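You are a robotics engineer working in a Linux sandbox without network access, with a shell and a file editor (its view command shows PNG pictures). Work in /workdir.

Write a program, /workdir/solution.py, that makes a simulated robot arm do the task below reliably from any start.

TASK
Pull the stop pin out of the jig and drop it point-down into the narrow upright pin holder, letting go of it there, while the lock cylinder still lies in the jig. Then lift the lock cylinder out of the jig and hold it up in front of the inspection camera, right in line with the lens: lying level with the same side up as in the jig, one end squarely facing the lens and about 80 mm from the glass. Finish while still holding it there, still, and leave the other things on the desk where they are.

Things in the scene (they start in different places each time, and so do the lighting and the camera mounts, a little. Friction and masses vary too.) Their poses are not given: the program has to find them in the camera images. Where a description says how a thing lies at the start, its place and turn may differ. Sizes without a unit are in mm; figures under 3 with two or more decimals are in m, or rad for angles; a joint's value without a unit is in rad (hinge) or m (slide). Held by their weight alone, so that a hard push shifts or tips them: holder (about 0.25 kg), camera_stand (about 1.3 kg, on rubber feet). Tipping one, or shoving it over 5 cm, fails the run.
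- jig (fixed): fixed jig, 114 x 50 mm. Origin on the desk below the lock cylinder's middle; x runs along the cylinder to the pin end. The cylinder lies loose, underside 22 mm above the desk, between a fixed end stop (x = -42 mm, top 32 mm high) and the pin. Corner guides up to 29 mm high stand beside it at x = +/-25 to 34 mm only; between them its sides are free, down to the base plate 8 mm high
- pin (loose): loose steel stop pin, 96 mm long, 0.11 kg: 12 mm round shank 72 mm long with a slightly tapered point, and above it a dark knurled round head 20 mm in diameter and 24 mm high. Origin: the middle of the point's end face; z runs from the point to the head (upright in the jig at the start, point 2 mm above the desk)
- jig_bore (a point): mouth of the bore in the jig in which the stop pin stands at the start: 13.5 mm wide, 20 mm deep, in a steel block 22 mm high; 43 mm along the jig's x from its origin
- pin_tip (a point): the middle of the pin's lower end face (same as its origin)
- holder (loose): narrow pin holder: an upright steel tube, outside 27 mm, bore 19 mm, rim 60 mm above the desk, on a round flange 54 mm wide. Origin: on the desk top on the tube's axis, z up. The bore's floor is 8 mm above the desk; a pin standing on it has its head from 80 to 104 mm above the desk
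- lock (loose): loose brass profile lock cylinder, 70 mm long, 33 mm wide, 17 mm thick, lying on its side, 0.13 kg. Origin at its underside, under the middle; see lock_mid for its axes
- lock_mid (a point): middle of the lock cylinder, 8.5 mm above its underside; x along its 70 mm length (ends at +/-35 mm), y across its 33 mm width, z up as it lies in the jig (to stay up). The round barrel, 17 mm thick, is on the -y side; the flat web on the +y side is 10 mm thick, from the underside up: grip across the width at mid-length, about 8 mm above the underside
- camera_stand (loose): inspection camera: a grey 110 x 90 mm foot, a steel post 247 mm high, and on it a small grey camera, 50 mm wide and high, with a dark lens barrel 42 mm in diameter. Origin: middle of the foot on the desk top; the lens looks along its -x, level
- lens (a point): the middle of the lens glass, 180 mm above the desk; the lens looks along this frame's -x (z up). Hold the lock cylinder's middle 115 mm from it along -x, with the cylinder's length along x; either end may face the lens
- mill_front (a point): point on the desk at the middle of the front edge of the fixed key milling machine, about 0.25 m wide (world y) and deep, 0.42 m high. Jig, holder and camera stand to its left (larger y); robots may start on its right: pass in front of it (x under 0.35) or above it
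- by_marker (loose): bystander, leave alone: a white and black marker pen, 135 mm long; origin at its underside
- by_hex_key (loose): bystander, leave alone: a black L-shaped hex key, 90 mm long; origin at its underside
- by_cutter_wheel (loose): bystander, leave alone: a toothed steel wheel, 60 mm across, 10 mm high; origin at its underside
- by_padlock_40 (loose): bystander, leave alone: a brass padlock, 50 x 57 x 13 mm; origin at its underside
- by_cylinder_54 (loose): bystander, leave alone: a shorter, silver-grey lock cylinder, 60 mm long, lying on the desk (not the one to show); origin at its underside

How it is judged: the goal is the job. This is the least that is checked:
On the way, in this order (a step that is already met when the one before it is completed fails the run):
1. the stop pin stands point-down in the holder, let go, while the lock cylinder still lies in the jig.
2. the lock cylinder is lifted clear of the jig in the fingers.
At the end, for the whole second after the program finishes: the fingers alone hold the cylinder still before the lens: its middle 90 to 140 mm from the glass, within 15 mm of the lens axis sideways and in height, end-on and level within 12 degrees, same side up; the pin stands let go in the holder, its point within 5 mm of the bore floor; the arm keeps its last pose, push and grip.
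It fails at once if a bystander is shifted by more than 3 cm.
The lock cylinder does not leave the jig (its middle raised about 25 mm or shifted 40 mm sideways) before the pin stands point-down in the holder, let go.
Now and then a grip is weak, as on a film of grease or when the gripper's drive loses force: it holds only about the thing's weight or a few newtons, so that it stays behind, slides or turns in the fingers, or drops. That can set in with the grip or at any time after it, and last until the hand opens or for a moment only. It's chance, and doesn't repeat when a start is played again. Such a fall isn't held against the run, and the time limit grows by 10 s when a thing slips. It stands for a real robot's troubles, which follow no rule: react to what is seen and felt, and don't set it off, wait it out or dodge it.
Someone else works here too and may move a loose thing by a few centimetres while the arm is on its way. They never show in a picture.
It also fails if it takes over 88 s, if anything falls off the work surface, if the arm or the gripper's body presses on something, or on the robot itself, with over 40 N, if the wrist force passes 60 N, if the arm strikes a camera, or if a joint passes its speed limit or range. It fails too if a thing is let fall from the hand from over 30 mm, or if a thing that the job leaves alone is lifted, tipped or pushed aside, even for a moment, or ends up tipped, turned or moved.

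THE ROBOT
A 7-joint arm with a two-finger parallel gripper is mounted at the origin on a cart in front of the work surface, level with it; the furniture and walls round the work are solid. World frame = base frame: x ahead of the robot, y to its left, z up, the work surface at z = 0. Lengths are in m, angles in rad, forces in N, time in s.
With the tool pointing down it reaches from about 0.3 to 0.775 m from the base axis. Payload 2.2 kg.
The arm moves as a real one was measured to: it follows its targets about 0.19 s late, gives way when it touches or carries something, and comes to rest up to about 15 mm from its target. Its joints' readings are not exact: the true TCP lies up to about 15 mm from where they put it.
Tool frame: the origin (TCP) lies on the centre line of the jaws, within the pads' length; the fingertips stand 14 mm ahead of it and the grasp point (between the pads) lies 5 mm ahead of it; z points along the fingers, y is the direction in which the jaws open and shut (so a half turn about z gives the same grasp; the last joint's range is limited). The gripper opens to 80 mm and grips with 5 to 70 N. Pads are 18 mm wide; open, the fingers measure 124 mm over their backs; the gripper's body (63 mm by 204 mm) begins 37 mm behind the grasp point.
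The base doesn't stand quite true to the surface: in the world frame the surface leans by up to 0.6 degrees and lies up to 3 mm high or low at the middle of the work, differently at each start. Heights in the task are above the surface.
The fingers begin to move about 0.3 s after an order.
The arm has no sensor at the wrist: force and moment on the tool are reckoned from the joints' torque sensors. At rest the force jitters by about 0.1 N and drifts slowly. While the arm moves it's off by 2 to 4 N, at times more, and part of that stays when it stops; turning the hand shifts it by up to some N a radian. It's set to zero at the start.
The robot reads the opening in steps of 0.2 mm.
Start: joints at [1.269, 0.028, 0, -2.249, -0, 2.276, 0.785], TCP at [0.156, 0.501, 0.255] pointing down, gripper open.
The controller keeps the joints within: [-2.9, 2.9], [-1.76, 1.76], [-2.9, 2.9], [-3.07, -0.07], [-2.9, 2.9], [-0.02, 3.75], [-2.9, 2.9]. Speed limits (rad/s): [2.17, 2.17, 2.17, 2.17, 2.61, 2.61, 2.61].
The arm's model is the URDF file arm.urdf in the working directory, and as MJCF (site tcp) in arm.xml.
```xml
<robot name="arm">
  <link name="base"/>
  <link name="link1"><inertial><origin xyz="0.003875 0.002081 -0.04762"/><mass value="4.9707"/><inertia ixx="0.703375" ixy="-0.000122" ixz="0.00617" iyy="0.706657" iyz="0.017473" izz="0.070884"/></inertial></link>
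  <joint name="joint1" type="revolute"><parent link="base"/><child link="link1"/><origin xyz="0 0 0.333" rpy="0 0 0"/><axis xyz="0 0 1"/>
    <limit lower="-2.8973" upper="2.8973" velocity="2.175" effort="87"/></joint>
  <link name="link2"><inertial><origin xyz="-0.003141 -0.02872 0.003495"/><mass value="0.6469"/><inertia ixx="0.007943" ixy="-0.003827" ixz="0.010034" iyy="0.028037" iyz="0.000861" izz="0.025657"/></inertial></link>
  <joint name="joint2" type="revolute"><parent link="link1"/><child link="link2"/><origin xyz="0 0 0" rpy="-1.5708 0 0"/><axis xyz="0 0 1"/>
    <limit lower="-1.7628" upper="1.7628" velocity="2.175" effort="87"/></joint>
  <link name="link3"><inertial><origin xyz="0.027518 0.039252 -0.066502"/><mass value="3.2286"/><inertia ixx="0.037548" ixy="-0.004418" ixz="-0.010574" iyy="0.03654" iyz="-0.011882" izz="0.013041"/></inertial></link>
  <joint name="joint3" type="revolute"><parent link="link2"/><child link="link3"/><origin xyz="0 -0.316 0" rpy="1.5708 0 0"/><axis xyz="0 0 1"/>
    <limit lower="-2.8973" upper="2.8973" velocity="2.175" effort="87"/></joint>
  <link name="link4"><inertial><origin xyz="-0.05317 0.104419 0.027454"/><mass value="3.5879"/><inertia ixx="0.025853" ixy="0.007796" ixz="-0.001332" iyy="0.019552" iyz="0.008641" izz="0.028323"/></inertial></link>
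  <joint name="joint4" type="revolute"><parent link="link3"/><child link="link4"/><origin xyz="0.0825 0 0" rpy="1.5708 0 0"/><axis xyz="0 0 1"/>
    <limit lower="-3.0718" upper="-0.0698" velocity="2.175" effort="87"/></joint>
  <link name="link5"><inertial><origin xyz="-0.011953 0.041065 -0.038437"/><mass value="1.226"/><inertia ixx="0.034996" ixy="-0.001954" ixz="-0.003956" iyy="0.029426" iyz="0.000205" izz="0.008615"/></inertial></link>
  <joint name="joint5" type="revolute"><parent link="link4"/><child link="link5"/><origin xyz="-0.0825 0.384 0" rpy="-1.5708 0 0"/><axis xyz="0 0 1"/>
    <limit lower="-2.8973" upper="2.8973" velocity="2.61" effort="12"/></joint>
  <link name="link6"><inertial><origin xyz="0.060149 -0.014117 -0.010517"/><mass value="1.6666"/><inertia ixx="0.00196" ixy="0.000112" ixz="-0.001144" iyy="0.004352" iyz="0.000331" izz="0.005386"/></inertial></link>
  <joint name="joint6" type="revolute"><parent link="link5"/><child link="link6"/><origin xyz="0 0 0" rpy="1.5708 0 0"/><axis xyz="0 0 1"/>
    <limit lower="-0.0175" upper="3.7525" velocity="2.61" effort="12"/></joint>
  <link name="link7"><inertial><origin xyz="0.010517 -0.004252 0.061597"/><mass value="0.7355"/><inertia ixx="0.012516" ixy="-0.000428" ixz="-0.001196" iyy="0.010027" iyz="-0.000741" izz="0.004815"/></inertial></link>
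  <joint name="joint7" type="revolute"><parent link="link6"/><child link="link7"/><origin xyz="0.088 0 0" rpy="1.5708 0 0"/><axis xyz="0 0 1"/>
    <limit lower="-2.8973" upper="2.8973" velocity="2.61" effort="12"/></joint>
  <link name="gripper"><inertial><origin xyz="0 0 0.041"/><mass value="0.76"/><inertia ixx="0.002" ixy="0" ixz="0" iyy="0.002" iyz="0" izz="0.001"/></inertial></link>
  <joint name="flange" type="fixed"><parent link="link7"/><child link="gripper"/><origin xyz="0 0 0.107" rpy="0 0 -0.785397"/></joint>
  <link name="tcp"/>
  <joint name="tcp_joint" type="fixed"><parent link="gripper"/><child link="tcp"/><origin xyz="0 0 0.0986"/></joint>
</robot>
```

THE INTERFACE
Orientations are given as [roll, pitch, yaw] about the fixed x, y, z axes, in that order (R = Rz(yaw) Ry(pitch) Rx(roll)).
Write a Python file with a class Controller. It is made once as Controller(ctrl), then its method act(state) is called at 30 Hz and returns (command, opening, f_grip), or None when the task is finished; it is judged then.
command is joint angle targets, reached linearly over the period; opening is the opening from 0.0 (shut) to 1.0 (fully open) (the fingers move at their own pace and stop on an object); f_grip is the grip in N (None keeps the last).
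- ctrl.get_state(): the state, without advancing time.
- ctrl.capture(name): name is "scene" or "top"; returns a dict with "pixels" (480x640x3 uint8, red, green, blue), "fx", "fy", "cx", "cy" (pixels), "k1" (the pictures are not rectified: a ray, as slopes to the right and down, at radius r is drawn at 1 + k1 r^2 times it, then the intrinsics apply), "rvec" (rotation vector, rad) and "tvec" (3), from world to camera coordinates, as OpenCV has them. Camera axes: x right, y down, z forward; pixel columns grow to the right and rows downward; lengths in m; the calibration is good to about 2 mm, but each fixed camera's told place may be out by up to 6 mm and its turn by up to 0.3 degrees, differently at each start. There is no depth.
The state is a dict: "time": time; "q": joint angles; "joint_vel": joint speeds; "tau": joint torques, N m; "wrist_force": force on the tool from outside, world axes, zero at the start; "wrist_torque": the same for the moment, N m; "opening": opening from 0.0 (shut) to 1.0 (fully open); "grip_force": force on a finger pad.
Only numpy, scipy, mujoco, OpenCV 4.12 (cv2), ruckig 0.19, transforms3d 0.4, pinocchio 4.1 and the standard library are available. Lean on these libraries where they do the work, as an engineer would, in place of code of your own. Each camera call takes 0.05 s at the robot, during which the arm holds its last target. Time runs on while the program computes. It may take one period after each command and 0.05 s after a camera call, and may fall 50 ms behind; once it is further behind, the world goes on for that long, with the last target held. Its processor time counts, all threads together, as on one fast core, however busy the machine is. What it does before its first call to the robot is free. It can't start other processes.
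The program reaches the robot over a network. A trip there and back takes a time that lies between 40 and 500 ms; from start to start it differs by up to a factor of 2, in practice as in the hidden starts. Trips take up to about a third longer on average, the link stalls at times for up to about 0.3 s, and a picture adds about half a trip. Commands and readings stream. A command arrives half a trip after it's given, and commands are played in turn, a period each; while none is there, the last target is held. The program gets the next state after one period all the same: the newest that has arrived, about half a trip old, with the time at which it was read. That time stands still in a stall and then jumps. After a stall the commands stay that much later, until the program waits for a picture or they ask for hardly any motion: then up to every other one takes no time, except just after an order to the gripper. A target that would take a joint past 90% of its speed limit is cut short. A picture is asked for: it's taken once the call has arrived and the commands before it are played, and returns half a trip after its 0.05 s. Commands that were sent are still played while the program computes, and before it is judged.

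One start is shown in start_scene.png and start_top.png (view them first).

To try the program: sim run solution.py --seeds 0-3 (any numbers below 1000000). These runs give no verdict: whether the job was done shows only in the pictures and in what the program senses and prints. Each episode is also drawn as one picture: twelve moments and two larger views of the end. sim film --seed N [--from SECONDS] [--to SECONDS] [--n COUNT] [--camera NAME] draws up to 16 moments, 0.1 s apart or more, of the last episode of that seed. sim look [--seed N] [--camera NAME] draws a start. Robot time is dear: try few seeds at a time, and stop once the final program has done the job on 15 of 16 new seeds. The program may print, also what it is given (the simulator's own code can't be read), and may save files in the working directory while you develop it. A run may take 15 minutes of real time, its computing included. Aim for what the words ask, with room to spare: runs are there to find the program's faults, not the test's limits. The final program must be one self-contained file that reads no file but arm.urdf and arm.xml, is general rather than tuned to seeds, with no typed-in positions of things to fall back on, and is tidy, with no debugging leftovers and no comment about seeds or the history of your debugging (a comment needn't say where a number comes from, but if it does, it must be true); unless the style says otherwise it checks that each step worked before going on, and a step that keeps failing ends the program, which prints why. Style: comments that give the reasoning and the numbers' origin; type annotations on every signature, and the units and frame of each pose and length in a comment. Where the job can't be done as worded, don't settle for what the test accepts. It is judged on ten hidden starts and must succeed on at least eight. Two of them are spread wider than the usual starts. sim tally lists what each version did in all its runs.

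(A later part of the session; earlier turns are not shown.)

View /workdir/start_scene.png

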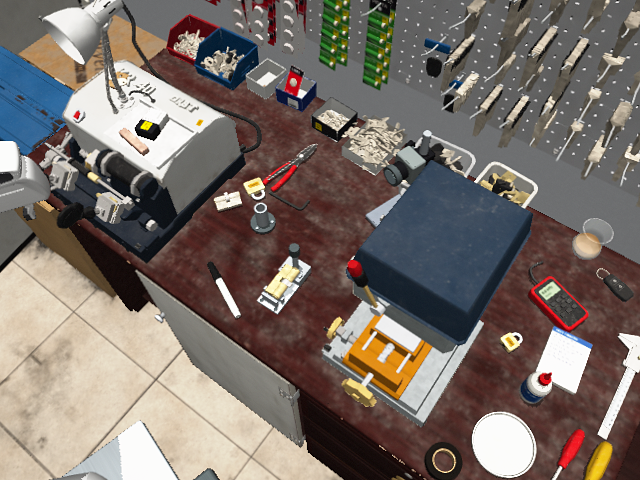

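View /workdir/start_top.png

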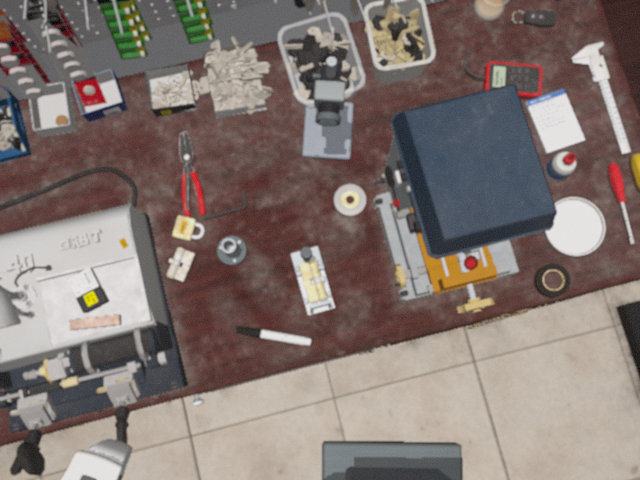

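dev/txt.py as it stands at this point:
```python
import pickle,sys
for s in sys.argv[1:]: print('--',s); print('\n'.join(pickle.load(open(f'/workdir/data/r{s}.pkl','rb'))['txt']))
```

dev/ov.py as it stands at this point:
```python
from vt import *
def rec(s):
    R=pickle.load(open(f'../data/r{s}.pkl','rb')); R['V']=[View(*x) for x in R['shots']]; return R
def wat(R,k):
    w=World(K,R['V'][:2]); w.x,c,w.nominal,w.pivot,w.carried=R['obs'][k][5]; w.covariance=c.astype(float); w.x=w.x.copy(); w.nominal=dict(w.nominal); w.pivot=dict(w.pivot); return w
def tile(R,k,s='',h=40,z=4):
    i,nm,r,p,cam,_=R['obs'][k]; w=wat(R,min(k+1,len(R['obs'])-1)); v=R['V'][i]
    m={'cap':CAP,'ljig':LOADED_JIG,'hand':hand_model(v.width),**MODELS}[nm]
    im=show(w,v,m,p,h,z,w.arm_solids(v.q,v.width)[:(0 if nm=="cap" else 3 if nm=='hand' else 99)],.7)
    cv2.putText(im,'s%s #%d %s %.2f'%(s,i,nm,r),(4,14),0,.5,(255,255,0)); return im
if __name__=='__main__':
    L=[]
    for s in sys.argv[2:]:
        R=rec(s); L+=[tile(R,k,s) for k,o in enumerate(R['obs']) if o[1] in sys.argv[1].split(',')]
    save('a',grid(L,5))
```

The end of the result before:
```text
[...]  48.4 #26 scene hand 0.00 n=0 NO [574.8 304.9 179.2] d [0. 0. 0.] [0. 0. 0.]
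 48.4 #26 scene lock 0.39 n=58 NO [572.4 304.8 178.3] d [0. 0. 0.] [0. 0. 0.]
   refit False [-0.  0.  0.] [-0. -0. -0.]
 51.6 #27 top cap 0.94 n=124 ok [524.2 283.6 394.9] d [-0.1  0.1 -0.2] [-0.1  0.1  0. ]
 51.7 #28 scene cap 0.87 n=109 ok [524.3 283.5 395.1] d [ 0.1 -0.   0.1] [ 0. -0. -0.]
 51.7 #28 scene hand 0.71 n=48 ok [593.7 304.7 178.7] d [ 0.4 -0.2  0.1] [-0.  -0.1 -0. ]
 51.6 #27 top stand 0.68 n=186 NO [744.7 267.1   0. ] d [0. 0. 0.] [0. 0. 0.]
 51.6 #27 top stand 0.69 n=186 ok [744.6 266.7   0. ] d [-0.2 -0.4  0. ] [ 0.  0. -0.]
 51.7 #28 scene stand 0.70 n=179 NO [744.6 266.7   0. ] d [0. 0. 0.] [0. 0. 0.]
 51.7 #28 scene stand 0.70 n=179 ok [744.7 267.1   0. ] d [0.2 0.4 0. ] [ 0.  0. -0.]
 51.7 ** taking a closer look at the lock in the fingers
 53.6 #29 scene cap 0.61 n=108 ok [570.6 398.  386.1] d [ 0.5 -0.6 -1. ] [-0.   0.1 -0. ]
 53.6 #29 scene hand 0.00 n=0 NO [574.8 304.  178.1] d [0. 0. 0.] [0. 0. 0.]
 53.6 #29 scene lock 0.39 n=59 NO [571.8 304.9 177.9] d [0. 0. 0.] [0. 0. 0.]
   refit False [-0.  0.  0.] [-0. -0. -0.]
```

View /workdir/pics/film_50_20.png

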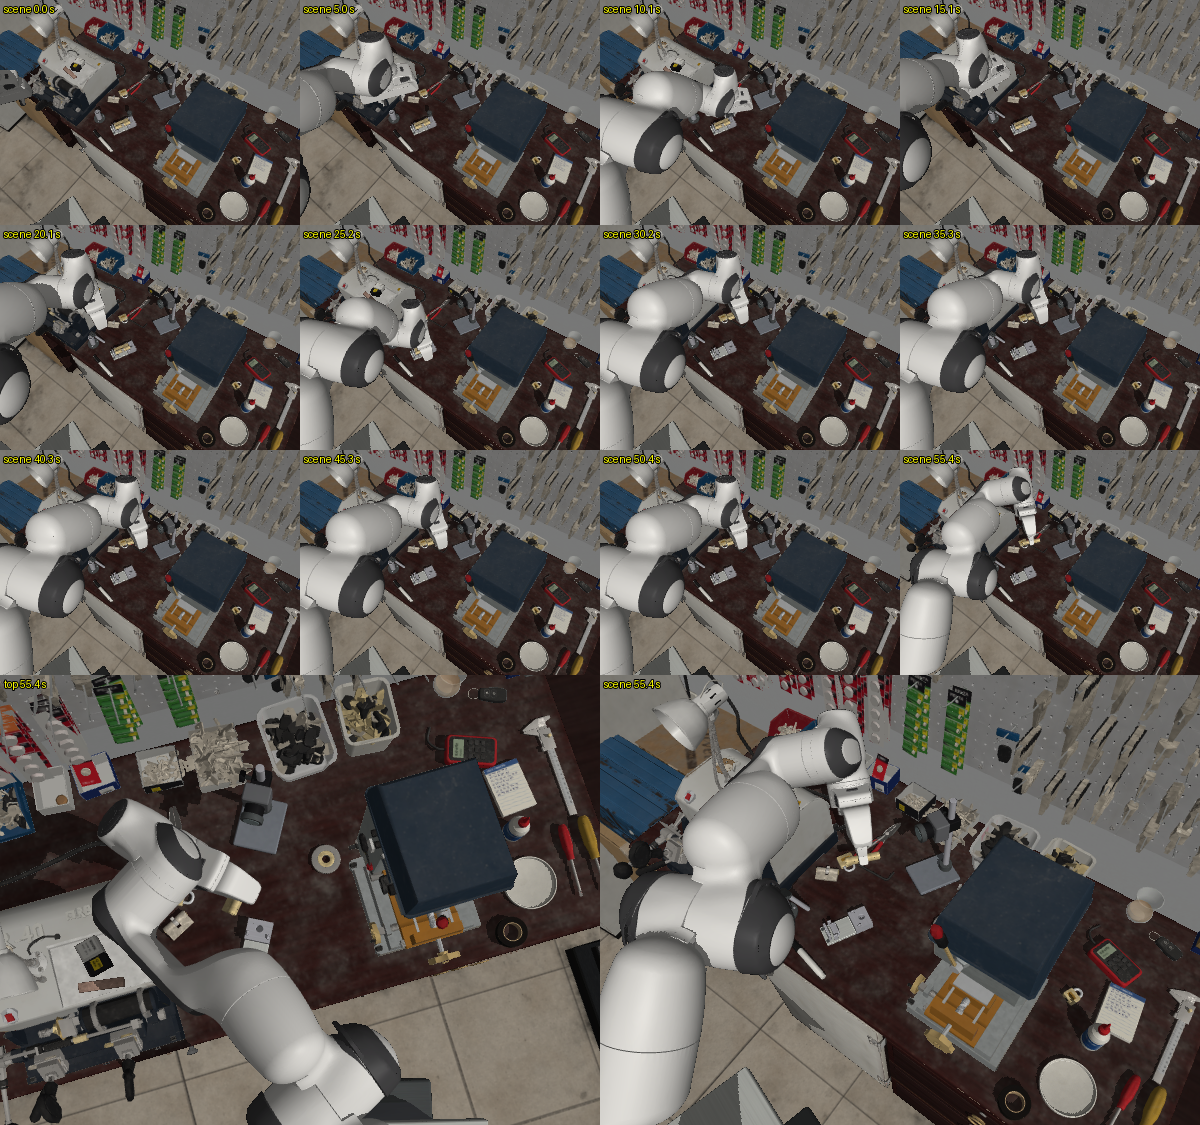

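```bash
cd /workdir/dev && python txt.py 20 | sed -n 18,50p; cat > x.py <<'E'
from ov import *
R=rec(20); L=[]
for k,o in enumerate(R['obs']):
    if o[1]=='lock' and len(L)<4:
        L.append(tile(R,k,20,30,6))
        i,nm,r,p,cam,_=o; w=wat(R,k); v=R['V'][i].brass_only()
        L.append(show(w,v,MODELS['lock'],p,30,6,w.blockers(v,'lock')))
for k,o in enumerate(R['obs']):
    if o[1]=='pin': L.append(tile(R,k,20,30,6))
save('a',grid(L,4))
E
python x.py
```

View /workdir/dev/a.png

```text
  7.7 #7 scene hand 0.65 n=124 ok [528.4 270.6 129.2] d [ 0.  -0.1  0. ] [ 0.  -0.  -0.1]
   close shift [ 0.3  0.2 -0.3]
 10.0 picked True width 17.7 49.933314733207226 [0.1 0.  0.4]
 13.0 #8 scene cap 0.90 n=111 ok [361.6 327.9 390.9] d [-0.4  0.5 -0.1] [-0.   0.   0.1]
 13.0 #8 scene hand 0.65 n=99 ok [426.9 388.8 180.8] d [0.3 0.6 0.2] [ 0.1 -0.  -0.1]
 13.0 #8 scene holder 0.77 n=161 ok [403.9 404.2   0. ] d [-23.9  16.6   0. ] [0. 0. 0.]
 13.0 ** the holder has moved by 29 mm
 13.0 #8 scene holder 0.77 n=163 ok [403.7 403.9   0. ] d [-0.1 -0.3  0. ] [0. 0. 0.]
 13.0 #8 scene pin 0.22 n=49 NO [427.4 389.1  97.7] d [0. 0. 0.] [0. 0. 0.]
 13.2 ** the pin slipped from the fingers
 17.3 #9 top holder 0.59 n=131 NO [403.7 403.9   0. ] d [0. 0. 0.] [0. 0. 0.]
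 17.3 #9 top holder 0.59 n=131 ok [404.3 404.5   0. ] d [0.6 0.6 0. ] [0. 0. 0.]
 17.4 #10 scene holder 0.73 n=163 NO [404.3 404.5   0. ] d [0. 0. 0.] [0. 0. 0.]
 17.4 #10 scene holder 0.75 n=163 ok [403.7 404.    0. ] d [-0.6 -0.5  0. ] [0. 0. 0.]
 17.4 #10 scene pin 0.28 n=53 NO [403.7 404.    8. ] d [0. 0. 0.] [0. 0. 0.]
 17.4 ** the pin stands in the holder
 17.6 #11 top stand 0.71 n=147 NO [744.7 266.8   0. ] d [0. 0. 0.] [0. 0. 0.]
 17.6 #11 top stand 0.72 n=147 ok [744.6 266.9   0. ] d [-0.1  0.1  0. ] [ 0.  0. -0.]
 17.6 pick lock [-0.  0. -2.] rpy [ -7.    0.  -13.6] clear 35.9 [ 0.6  0.6 -0.  -2.1 -0.2  2.6  1.7]
 21.7 #12 top cap 0.93 n=132 ok [426.4 261.9 333.7] d [-0.  -0.3 -0.1] [-0.  0. -0.]
 21.8 #13 scene cap 0.88 n=110 ok [426.4 261.8 333.4] d [ 0.  -0.1 -0.3] [-0.  0.  0.]
 21.8 #13 scene hand 0.00 n=0 NO [489.8 290.  115.9] d [0. 0. 0.] [0. 0. 0.]
   close shift [ 1.2 -3.1 -0.6]
 25.0 ** poor grip on the lock: 31.9 mm, 24 N
   close shift [-0.2 -0.2 -0. ]
 26.7 picked True width 31.6 49.99975997948127 [-1.1  0.   1.4]
 28.6 #14 top stand 0.71 n=147 NO [744.7 267.    0. ] d [0. 0. 0.] [0. 0. 0.]
 28.6 #14 top stand 0.71 n=147 ok [744.7 266.9   0. ] d [-0.  -0.1  0. ] [ 0.  0. -0.]
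 29.9 #15 top cap 0.93 n=124 ok [523.2 282.9 395.4] d [-0.1  0.2  0.1] [-0.  0.  0.]
 30.1 #16 scene cap 0.86 n=109 ok [523.2 282.8 395.6] d [ 0.1 -0.1  0.2] [ 0. -0. -0.]
 30.1 #16 scene hand 0.71 n=47 ok [593.9 303.9 179.4] d [ 1.5 -0.4  0.2] [-0.1 -0.3  0. ]
 29.9 #15 top stand 0.67 n=185 NO [744.6 266.8   0. ] d [0. 0. 0.] [0. 0. 0.]
 29.9 #15 top stand 0.67 n=185 ok [744.5 266.9   0. ] d [-0.1  0.1  0. ] [ 0.  0. -0.]
```

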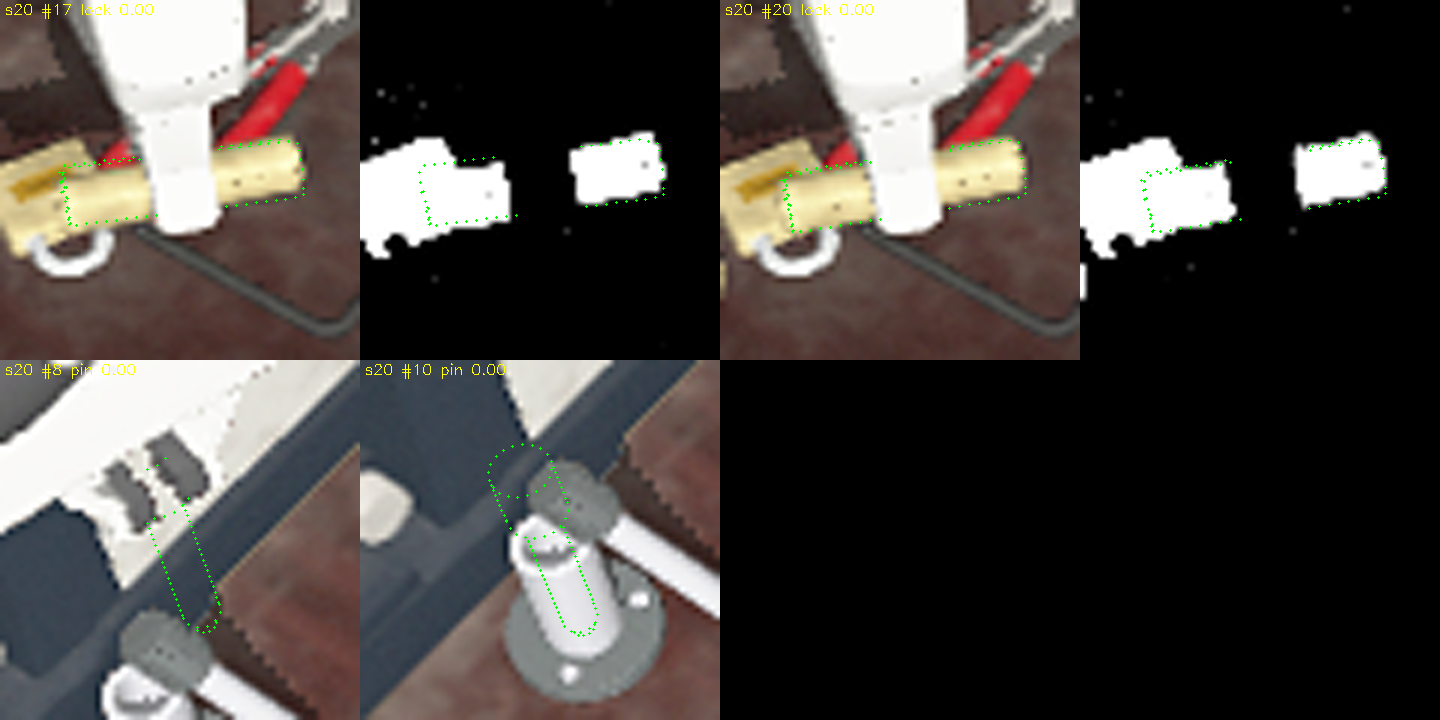

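```bash
cd /workdir/dev && cat dbg_tail.py; cat > x.py <<'E'
from ov import *
L=[]
for s in (21,22,23,24,25):
    R=rec(s); nm='pin' if s<23 else 'lock'
    ks=[k for k,o in enumerate(R['obs']) if o[1]==nm]
    ks=ks[-2:] if s!=24 else ks[:2]+ks[-2:]
    for k in ks: L.append(tile(R,k,s,60 if s not in(23,) else 180,3 if s not in (23,) else 1))
save('a',grid(L,4))
E
python x.py
```

View /workdir/dev/a.png

```text


# ---- development recorder
import pickle, copy, time as _t
np.set_printoptions(precision=1,suppress=True,linewidth=200)
REC=dict(log=[],shots=[],obs=[],txt=[])
def note(*a): REC['txt'].append(' '.join(map(str,a)))
_look=Robot.look
def look(s,cam):
    shot=s.ctrl.capture(cam); s.state=s.ctrl.get_state(); v=View(cam,shot,s.state); v.idx=len(REC['shots']); v.t=s.state['time']; REC['shots'].append((cam,shot,s.state)); return v
Robot.look=look
_obs=World.observe
def obs(s,view,model,place,bl,least,*a,**k):
    nm=next((n for n,m in list(MODELS.items())+[('cap',CAP),('pin',HELD_PIN),('ljig',LOADED_JIG)] if m is model),'hand')
    snap=(s.x.copy(),s.covariance.astype(np.float32),dict(s.nominal),dict(s.pivot),s.carried)
    s.raw=(0,0);p0=place(s.x); r=_obs(s,view,model,place,bl,least,*a,**k); p=place(s.x); d=difference(p,p0)
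    note('%5.1f #%d %s %s %.2f n=%d %s'%(view.t,view.idx,view.camera,nm,*s.raw,'ok' if r else 'NO'),p[:3,3]*1e3,'d',d[:3]*1e3,np.degrees(d[3:]))
    REC['obs'].append((view.idx,nm,r,p,s.camera(view.camera),snap)); return r
World.observe=obs
_se=World._search
def se(s,v,px,*a):
    r=_se(s,v,px,*a); s.raw=(r[0],len(px)); return r
World._search=se
_pick=Job.pick
def pick(s,name,grasp,*a):
    h=s.world.pose(name)@grasp; q=s.planner.reach(h)
    note('%5.1f pick'%s.robot.state['time'],name,grasp[:3,3]*1e3,'rpy',Rotation.from_matrix((h@DOWNWARD)[:3,:3]).as_euler('xyz',True),'clear %.1f'%(1e3*s.planner.clearance([h],s.planner.BODY,s.planner.obstacles(name))),q)
    r=yield from _pick(s,name,grasp,*a)
    note('%5.1f picked'%s.robot.state['time'],r,'width %.1f'%(s.robot.width*1e3),s.robot.state['grip_force'],(s.world.pose(name)@grasp)[:3,3]*1e3); return r
Job.pick=pick
_rf=World.refit_grip
def rf(s,views):
    a=s.pose(s.carried); r=_rf(s,views); d=s.pose(s.carried)@inv(a); note('   refit',r,d[:3,3]*1e3,np.degrees(difference(d,np.eye(4))[3:])); return r
World.refit_grip=rf
_close=Robot.close
def close(s):
    a=s.hand; yield from _close(s); note('   close shift',(inv(a)@s.hand)[:3,3]*1e3)
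Robot.close=close
_rep=Job.report
def rep(s,m): note('%5.1f ** %s'%(s.robot.state['time'],m)); _rep(s,m)
Job.report=rep
_act=Controller.act
def dump():
    k=int(abs(REC['shots'][0][1]['tvec'][0])*1e7); pickle.dump(REC,open('/workdir/data/run_%d.pkl'%k,'wb')); return k
def act(s,st):
    try: r=_act(s,st)
    except Exception:
        import traceback; print(traceback.format_exc()); r=None
    REC['log'].append((st,s.robot.servo.wanted,s.robot.hand,s.robot.aim))
    if len(REC['log'])==1: print('KEY',dump())
    if r is None or norm(st['wrist_force'])>22 or (st['time']>84 and not hasattr(s,'late')): s.late=1; dump()
    return r
Controller.act=act
```

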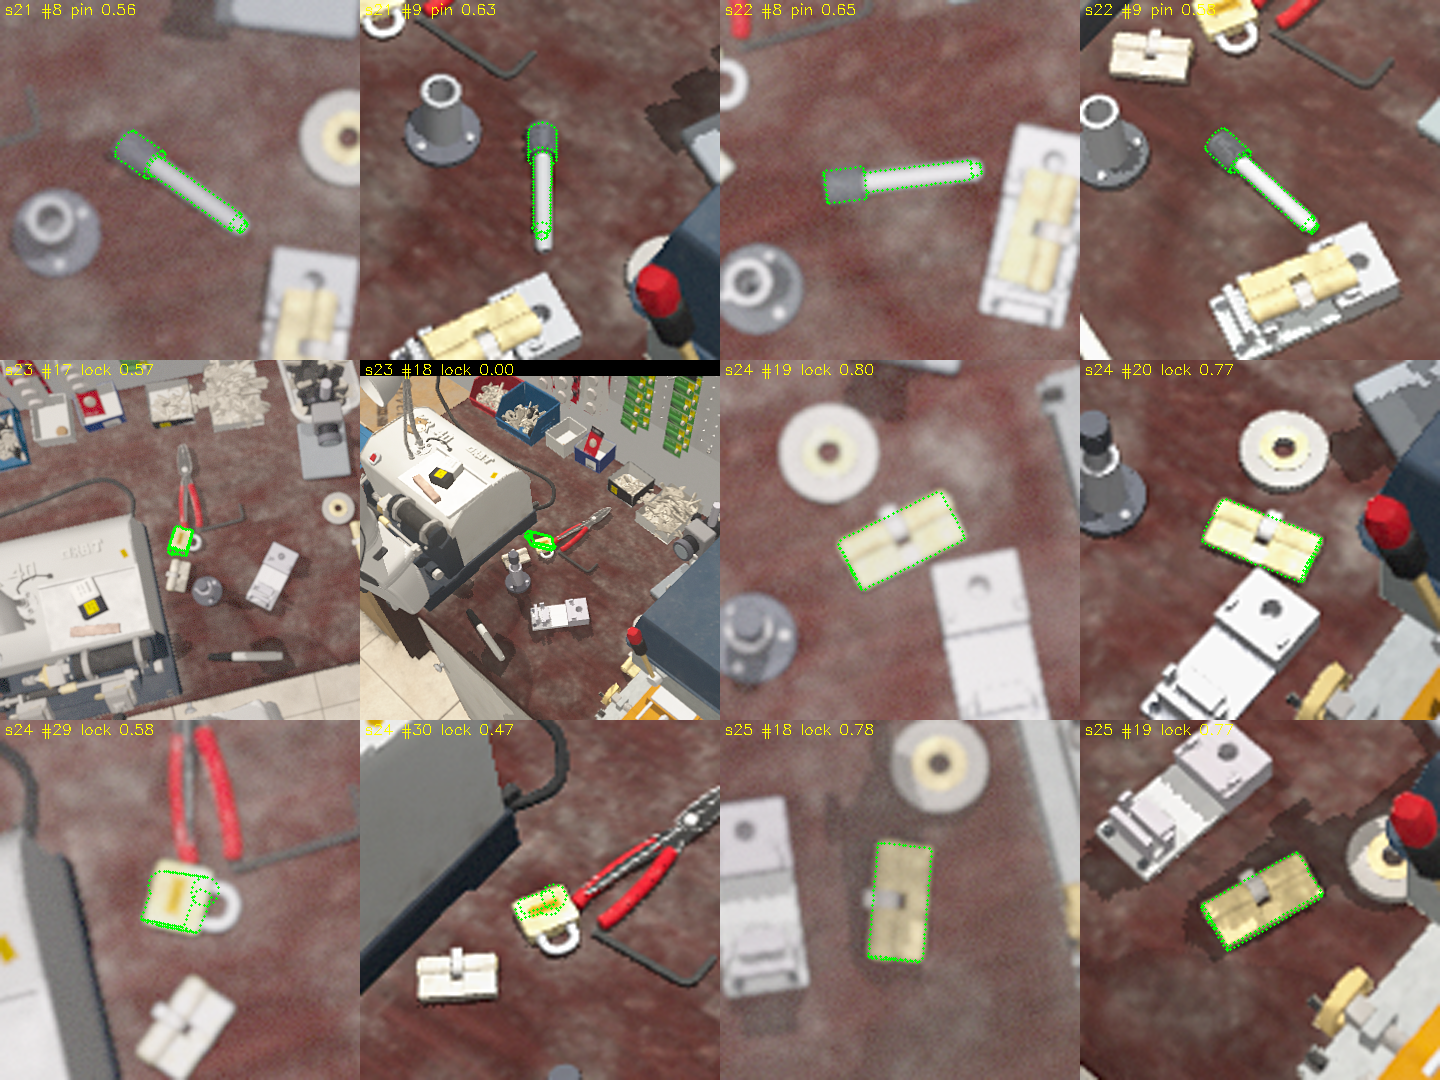

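```bash
cd /workdir/dev && cat > x.py <<'E'
from ov import *
L=[]
for s,ii in ((23,(17,18)),(24,(29,30)),(25,(0,18))):
    R=rec(s)
    L+=[gam(R['V'][i].image,.8) for i in ii]
save('a',grid(L,2))
E
python x.py; cat pl.py util.py; python txt.py 21 22 | grep -v "cap\|hand" | tail -32;  python txt.py 24 25| grep "pick\|\*\*"
```

View /workdir/dev/a.png

```text
import sys,time,types
from util import *
exec(open('../solution.py').read())
K=Kinematics()
def mk(jig,holder,stand,mill=(632,-24,16)):
    d=load(0);V=[View(n,d[n],d['state']) for n in('top','scene')];w=World(K,V)
    F=lambda x,y,a=0:frame((x*MM,y*MM,0),np.radians(a)*UP)
    for n,p in(('jig',jig),('holder',holder),('stand',stand),('mill',mill)): w.put(n,F(*p),np.zeros(6))
    r=types.SimpleNamespace(world=w,planner=Planner(w),state={'time':0});j=Job(r);j.expect_in_jig('pin',np.zeros(6));j.expect_in_jig('lock',np.zeros(6));return j
if __name__=='__main__':
  j=mk((495,337,4),(512,258),(766,166,13));w=j.world;p=j.planner;w.forget('pin');p.pin_stowed=True
  for pitch in (-60,-45,-30,30,45,60):
    for roll in (0,7,22):
        g=frame((0,0,0),(-np.radians(roll),0,0))@frame(turn=(0,np.radians(pitch),0))@DOWNWARD;q=p.reach(w.pose('lock')@g);c,h=j.plan_display(g)
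        print(pitch,roll,q,None if q is None else round(p.clearance(q,.048,p.obstacles('lock'))*1e3),round(c,2),p.reach(h) if c<1e9 else '')
import pickle, numpy as np, cv2
def load(i): return pickle.load(open(f'/workdir/data/s{i}.pkl','rb'))
def proj(c,P):
    R=cv2.Rodrigues(np.array(c['rvec']))[0]; p=np.asarray(P)@R.T+c['tvec']
    s=p[...,:2]/p[...,2:]; s=s*(1+c['k1']*(s**2).sum(-1,keepdims=True))
    return s*[c['fx'],c['fy']]+[c['cx'],c['cy']]
def centre(c):
    R=cv2.Rodrigues(np.array(c['rvec']))[0]; return -R.T@c['tvec']
def ortho(c,z,x0=.25,x1=.85,y0=-.2,y1=.4,res=.001):
    xs=np.arange(x1,x0,-res); ys=np.arange(y1,y0,-res)
    X,Y=np.meshgrid(xs,ys,indexing='ij')
    uv=proj(c,np.stack([X,Y,np.full_like(X,z)],-1)).astype(np.float32)
    return cv2.remap(c['pixels'],uv[...,0],uv[...,1],cv2.INTER_CUBIC)
def save(n,im): cv2.imwrite('/workdir/dev/'+n+'.png',im[...,::-1])
def grid(ims,n):
    ims=list(ims)
    while len(ims)%n: ims.append(np.zeros_like(ims[0]))
    return np.vstack([np.hstack(ims[i:i+n]) for i in range(0,len(ims),n)])
def crop(c,P,h,z,interp=cv2.INTER_CUBIC,im=None):
    u,v=np.round(proj(c,np.array(P,float))).astype(int)
    im=cv2.copyMakeBorder(c['pixels'] if im is None else im,300,300,300,300,cv2.BORDER_CONSTANT)
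    return cv2.resize(im[v-h+300:v+h+300,u-h+300:u+h+300],None,fx=z,fy=z,interpolation=interp)
def plot(series,w=1500,h=170,title=''):
    im=np.full((h,w,3),255,np.uint8); cols=[(220,0,0),(0,150,0),(0,0,220),(0,0,0),(200,120,0),(150,0,150),(0,150,150)]
    X=np.concatenate([s[0] for s in series]);Y=np.concatenate([s[1] for s in series])
    x0,x1,y0,y1=X.min(),X.max(),Y.min(),Y.max()+1e-9
    fx=lambda x:(x-x0)/(x1-x0)*(w-70)+60; fy=lambda y:h-12-(y-y0)/(y1-y0)*(h-24)
    def tk(a,b,n):
        s=10**np.floor(np.log10((b-a)/n)); s*=min([k for k in(1,2,5,10) if (b-a)/(s*k)<=n]); return np.arange(np.ceil(a/s)*s,b,s)
    for x in tk(x0,x1,20): cv2.line(im,(int(fx(x)),0),(int(fx(x)),h),(225,225,225)); cv2.putText(im,'%g'%x,(int(fx(x)),h-2),0,.35,(0,0,0))
    for y in tk(y0,y1,7): cv2.line(im,(60,int(fy(y))),(w,int(fy(y))),(225,225,225)); cv2.putText(im,'%.4g'%y,(2,int(fy(y))),0,.35,(0,0,0))
    for s,c in zip(series,cols): cv2.polylines(im,[np.stack([fx(np.asarray(s[0])),fy(np.asarray(s[1]))],1).astype(np.int32)],False,c,1,cv2.LINE_AA)
    cv2.putText(im,title,(70,14),0,.5,(0,0,0)); return im
import mujoco
_m=mujoco.MjModel.from_xml_path('/workdir/arm.xml');_d=mujoco.MjData(_m)
def fk(q):
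    _d.qpos[:]=q; mujoco.mj_kinematics(_m,_d); return _d.site_xpos[0].copy(), _d.site_xmat[0].reshape(3,3).copy()
np.set_printoptions(precision=2,suppress=True,linewidth=200)
def gam(im,g=.6): return (255*(im/255.)**g).astype(np.uint8)
def ray(c,uv):
    s=(np.array(uv,float)-[c['cx'],c['cy']])/[c['fx'],c['fy']]; u=s.copy()
    for _ in range(5): u=s/(1+c['k1']*u@u)
    r=cv2.Rodrigues(np.array(c['rvec']))[0].T@np.r_[u,1]; return r/np.linalg.norm(r)
def atz(c,uv,z):
    o,r=centre(c),ray(c,uv); return o+r*(z-o[2])/r[2]
def tri(d,us,ut):
    A=0;b=0
    for c,u in((d['scene'],us),(d['top'],ut)):
        r=ray(c,u);P=np.eye(3)-np.outer(r,r);A=A+P;b=b+P@centre(c)
    x=np.linalg.solve(A,b); return np.r_[x*1e3,np.linalg.norm(proj(d['scene'],x)-us)]
  5.8 pick pin [-0.  0. 83.] rpy [ 0.   0.  67.1] clear 13.6 [ 0.3  0.5 -0.  -2.1 -0.   2.6 -0.1]
   close shift [-0.4  0.7 -0.2]
 10.1 picked True width 17.7 49.96092349290848 [0.1 0.  0.5]
 12.7 ** the pin slipped from the fingers
 16.8 #8 top holder 0.83 n=131 NO [582.1 315.9   0. ] d [0. 0. 0.] [0. 0. 0.]
 16.8 #8 top holder 0.86 n=131 ok [582.  317.3   0. ] d [-0.1  1.4  0. ] [0. 0. 0.]
 16.9 #9 scene holder 0.83 n=162 NO [582.  317.3   0. ] d [0. 0. 0.] [0. 0. 0.]
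 16.9 #9 scene holder 0.83 n=162 ok [581.9 317.5   0. ] d [-0.1  0.2  0. ] [0. 0. 0.]
 16.9 #9 scene pin 0.11 n=70 NO [552.7 156.7   2. ] d [0. 0. 0.] [0. 0. 0.]
 16.8 #8 top pin 0.56 n=119 ok [584.  201.4  32.9] d [-2.3 -0.3 -2.2] [ 0.5 -1.1 -2. ]
 16.9 #9 scene pin 0.63 n=118 ok [584.6 200.6  29.5] d [ 0.6 -0.9 -3.4] [ 1.4 -0.8  0.5]
 16.9 ** the pin has fallen to [585. 201.  29.] mm
-- 22
  0.1 #0 top mill 0.75 n=154 ok [630.7 -27.9   0. ] d [-1.3  0.1  0. ] [ 0.   0.  -0.2]
  0.1 #0 top stand 0.78 n=147 ok [710.2 247.7   0. ] d [ 0.2 -0.3  0. ] [0.  0.  1.6]
  0.3 #1 scene stand 0.68 n=172 ok [708.1 248.5   0. ] d [-2.   0.8  0. ] [0.  0.  0.2]
  0.1 #0 top ljig 0.75 n=172 ok [500.4 219.9   0. ] d [ 0.4 -0.1  0. ] [ 0.   0.  -1.5]
  0.3 #1 scene ljig 0.70 n=136 ok [500.9 220.6   0. ] d [0.5 0.7 0. ] [ 0.  0. -0.]
  0.1 #0 top holder 0.93 n=131 ok [465.3 392.9   0. ] d [-0.7  0.9  0. ] [0. 0. 0.]
  0.3 #1 scene holder 0.85 n=163 ok [465.3 392.8   0. ] d [ 0. -0.  0.] [0. 0. 0.]
  6.5 pick pin [ 0.  0. 83.] rpy [ 0.   0.  48.5] clear 50.7 [ 0.4  0.5 -0.  -2.1 -0.   2.6  0.3]
   close shift [ 0.5  0.2 -0.4]
 10.4 picked True width 17.7 49.91625130176544 [0.  0.  0.9]
 12.9 ** the pin slipped from the fingers
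 16.8 #8 top holder 0.93 n=131 NO [468.7 392.4   0. ] d [0. 0. 0.] [0. 0. 0.]
 16.8 #8 top holder 0.93 n=131 ok [468.7 392.5   0. ] d [0.1 0.1 0. ] [0. 0. 0.]
 17.0 #9 scene holder 0.86 n=163 NO [468.7 392.5   0. ] d [0. 0. 0.] [0. 0. 0.]
 17.0 #9 scene holder 0.86 n=163 ok [468.6 392.1   0. ] d [-0.1 -0.3  0. ] [0. 0. 0.]
 17.0 #9 scene pin 0.04 n=71 NO [546.7 211.4   2. ] d [0. 0. 0.] [0. 0. 0.]
 16.8 #8 top pin 0.65 n=98 ok [544.6 257.3   4.5] d [1.6 0.6 1.1] [-1.5 -0.5  2.3]
 17.0 #9 scene pin 0.58 n=119 ok [544.8 257.2   4.1] d [ 0.2 -0.2 -0.4] [-1.4 -0.2 -0.1]
 17.0 ** the pin has fallen to [545. 257.   4.] mm
  6.0 pick pin [ 0.  0. 83.] rpy [ 0.  0. 87.] clear 21.8 [ 0.2  0.4 -0.  -2.2 -0.   2.6 -0.5]
 10.4 picked True width 17.9 49.36949148774147 [1.2 0.  0.7]
 13.4 ** the holder has moved by 35 mm
 20.6 ** the pin stands in the holder
 20.8 pick lock [ 0. -0. -2.] rpy [-7.  0. 12.] clear 20.4 [ 0.3  0.5 -0.  -2.3 -0.3  2.8  1.1]
 26.2 picked True width 31.7 49.93160809663095 [-0.7  0.   0.6]
 30.1 ** the grip has gone weak: setting the lock down to grip it again
 30.6 ** the lock slipped from the fingers
 33.8 ** the pin stands in the holder
 33.8 ** the lock has fallen to [561. 181.   9.] mm
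 35.6 pick lock [-5.1  0.   5.9] rpy [ -7.    0.5 -62.9] clear 29.3 [ 0.3  0.7 -0.  -1.9 -0.   2.5  2.2]
 39.8 ** the hand landed on something on its way to the lock
 39.8 picked False width 48.1 5.955473921358134 [558.9 185.2  14.9]
 43.3 ** the pin stands in the holder
 43.3 ** the lock has fallen to [561. 181.   9.] mm
 45.2 pick lock [-5.1  0.   6. ] rpy [ -7.    0.6 -62.8] clear 29.3 [ 0.3  0.7 -0.  -1.9 -0.   2.5  2.2]
 53.0 ** poor grip on the lock: 15.1 mm, 42 N
 53.8 picked False width 46.4 0.921062861068549 [558.8 185.2  14.9]
 57.2 ** the pin stands in the holder
 57.2 ** the lock has fallen to [593. 441.  29.] mm
  5.7 pick pin [ 0.  0. 83.] rpy [ 0.   0.  54.3] clear 51.4 [ 0.4  0.5 -0.  -2.  -0.   2.5  0.3]
  9.6 picked True width 17.7 49.90742851048708 [0.1 0.  0.6]
 17.1 ** the pin stands in the holder
 17.2 pick lock [ 0.  0. -2.] rpy [-7.2 14.9  7.4] clear 13.4 [ 0.4  0.7 -0.  -1.8 -0.1  2.2  1.1]
 23.6 picked True width 31.7 49.91720098945734 [-0.1 -0.   2.2]
 27.2 ** the lock slipped from the fingers
 32.8 ** the pin stands in the holder
 32.8 ** the lock has fallen to [522. 154.   9.] mm
```

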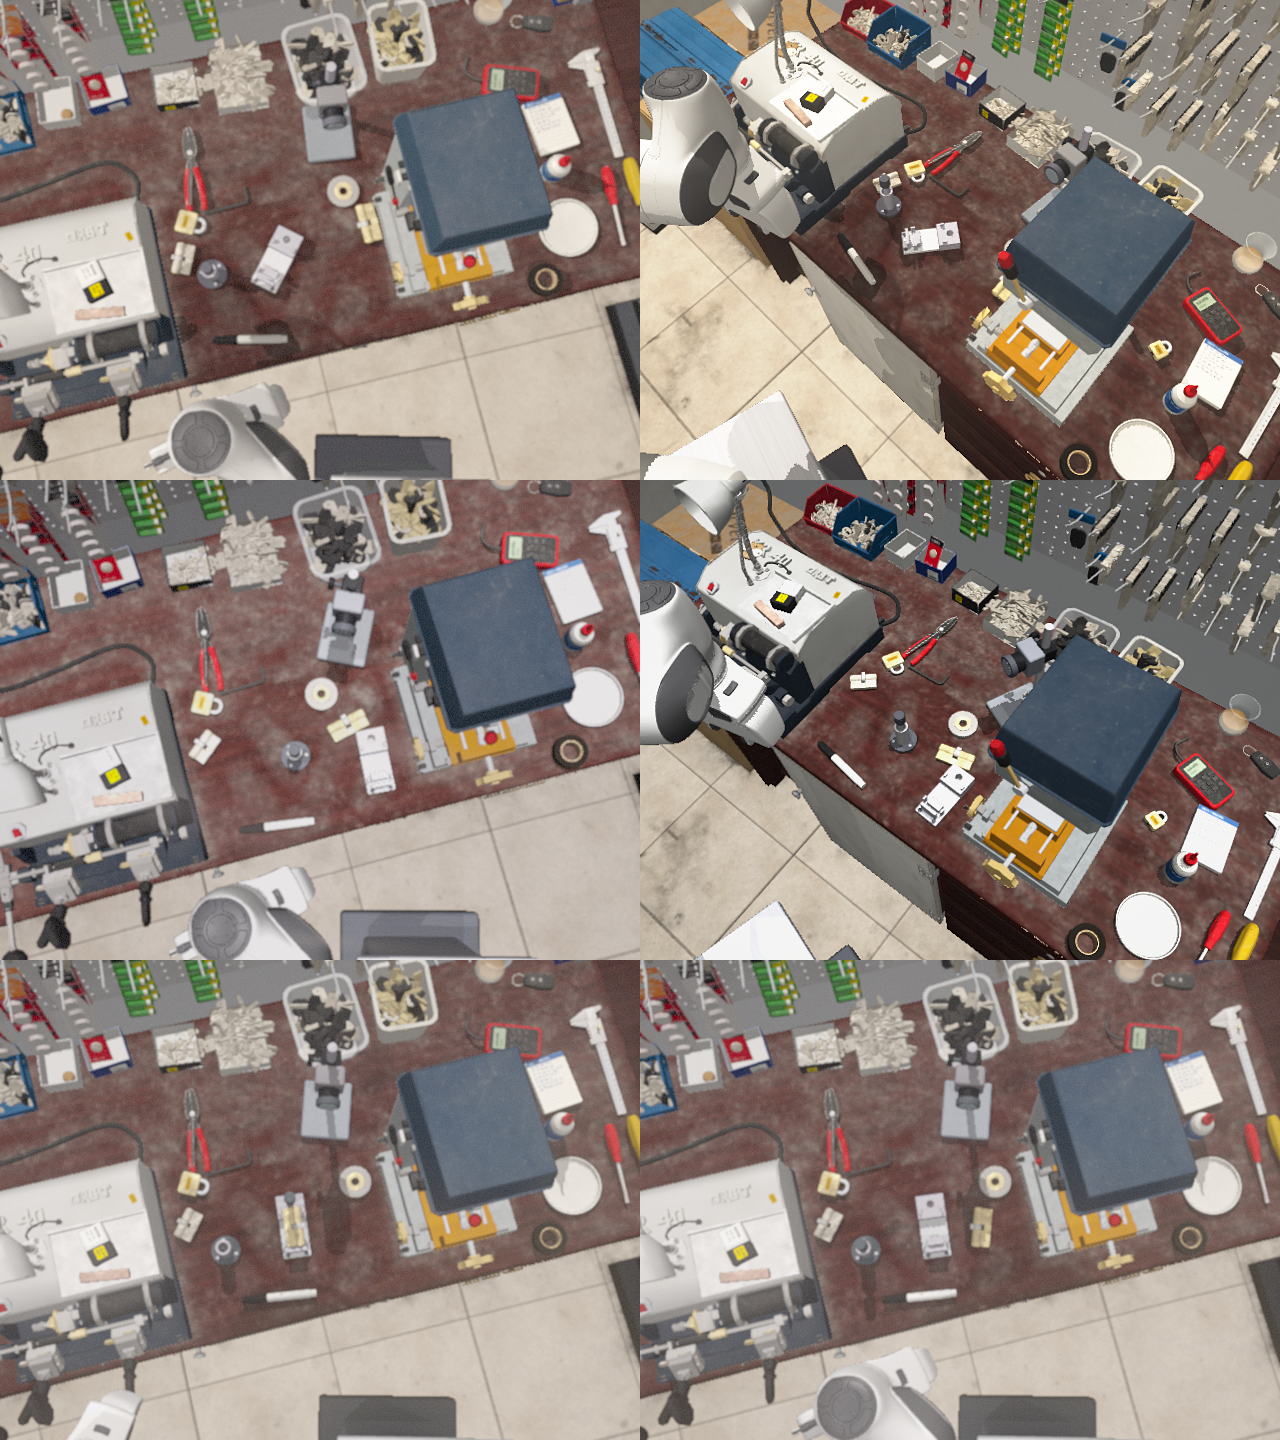

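```bash
cd /workdir/dev && cat > off.py <<'E'
import types,pickle,time
from util import *
exec(open('../solution.py').read())
cv2.setNumThreads(1)
K=Kinematics()
def rec(s):
    R=pickle.load(open(f'../data/r{s}.pkl','rb')); R['V']=[View(*x) for x in R['shots']]; return R
def wat(R,k):
    w=World(K,R['V'][:2]); w.x,c,w.nominal,w.pivot,w.carried=R['obs'][k][5]; w.covariance=c.astype(float); w.x=w.x.copy(); w.nominal=dict(w.nominal); w.pivot=dict(w.pivot); return w
def job(R,k):
    w=wat(R,k); r=types.SimpleNamespace(world=w,planner=Planner(w),state={'time':0},first_views=R['V'][:2]); return Job(r)
def show(w,v,model,pose,h,z,bl=(),g=.8):
    _,px,_=w.edges(v,placed(model,pose),list(bl))
    if not len(px): return np.zeros((2*h*z,2*h*z,3),np.uint8)
    c=np.round((px.min(0)+px.max(0))/2).astype(int)
    im=cv2.copyMakeBorder(gam(v.image,g),300,300,300,300,cv2.BORDER_CONSTANT)[c[1]-h+300:c[1]+h+300,c[0]-h+300:c[0]+h+300]
    im=cv2.resize(im,None,fx=z,fy=z,interpolation=cv2.INTER_CUBIC)
    for p in px: cv2.circle(im,tuple(np.round((p-c+h+.5)*z-.5).astype(int).tolist()),1,(0,255,0),-1)
    return im
E
cat > x.py <<'E'
from off import *
for s in (21,22):
    R=rec(s); j=job(R,-1); w=j.world; p=j.planner; pin=R['obs'][-1][3]; ob=p.obstacles('pin'); print(s,pin[:3,2],pin[:3,3])
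    for spin,pitch in itertools.product(range(0,360,15),(0,-20,20,-50,50,-62,62)):
        hand = pin @ frame(83 * MM * UP, np.radians(spin) * UP) @ frame(turn=(0, np.radians(pitch), 0)) @ DOWNWARD
        hand = at_height(hand, max(hand[2, 3], j.LOWEST))
        if hand[2,2]<-.6 and abs(hand[2,1])<.15:
            sp=p.hand_spheres(.048,0)
            print(spin,pitch,hand[:3,2],'crowd %.1f strain %.1f'%(p.crowding(hand,.09,.048,ob),p.strain(hand,ob)),'body %.0f fingers %.0f'%(1e3*p.clearance([hand],p.BODY,ob),1e3*p.clearance([hand],sp[len(p.BODY):],ob)),p.reach(hand))
E
python x.py
```

```text
21 [ 0.57  0.79 -0.23] [0.58 0.2  0.03]
0 -62 [-0.38 -0.54 -0.75] crowd 7.4 strain inf body -11 fingers 2 None
180 62 [-0.38 -0.54 -0.75] crowd 7.4 strain inf body -11 fingers 2 None
22 [-0.14  0.99  0.09] [0.54 0.26 0.  ]
0 -50 [ 0.08 -0.57 -0.82] crowd 63.8 strain 47.4 body -56 fingers 2 [ 0.73  0.9  -0.05 -1.52 -0.54  2.02  0.11]
0 -62 [ 0.06 -0.38 -0.92] crowd 6.1 strain 13.7 body -9 fingers 3 [ 0.67  0.82 -0.04 -1.66 -0.43  2.24  0.03]
180 50 [ 0.08 -0.57 -0.82] crowd 63.8 strain 99.6 body -56 fingers 2 [ 1.34  1.14 -0.81 -1.54  0.26  2.08  2.81]
180 62 [ 0.06 -0.38 -0.92] crowd 6.1 strain 70.1 body -9 fingers 3 [ 1.27  1.01 -0.72 -1.66  0.34  2.26  2.72]
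```

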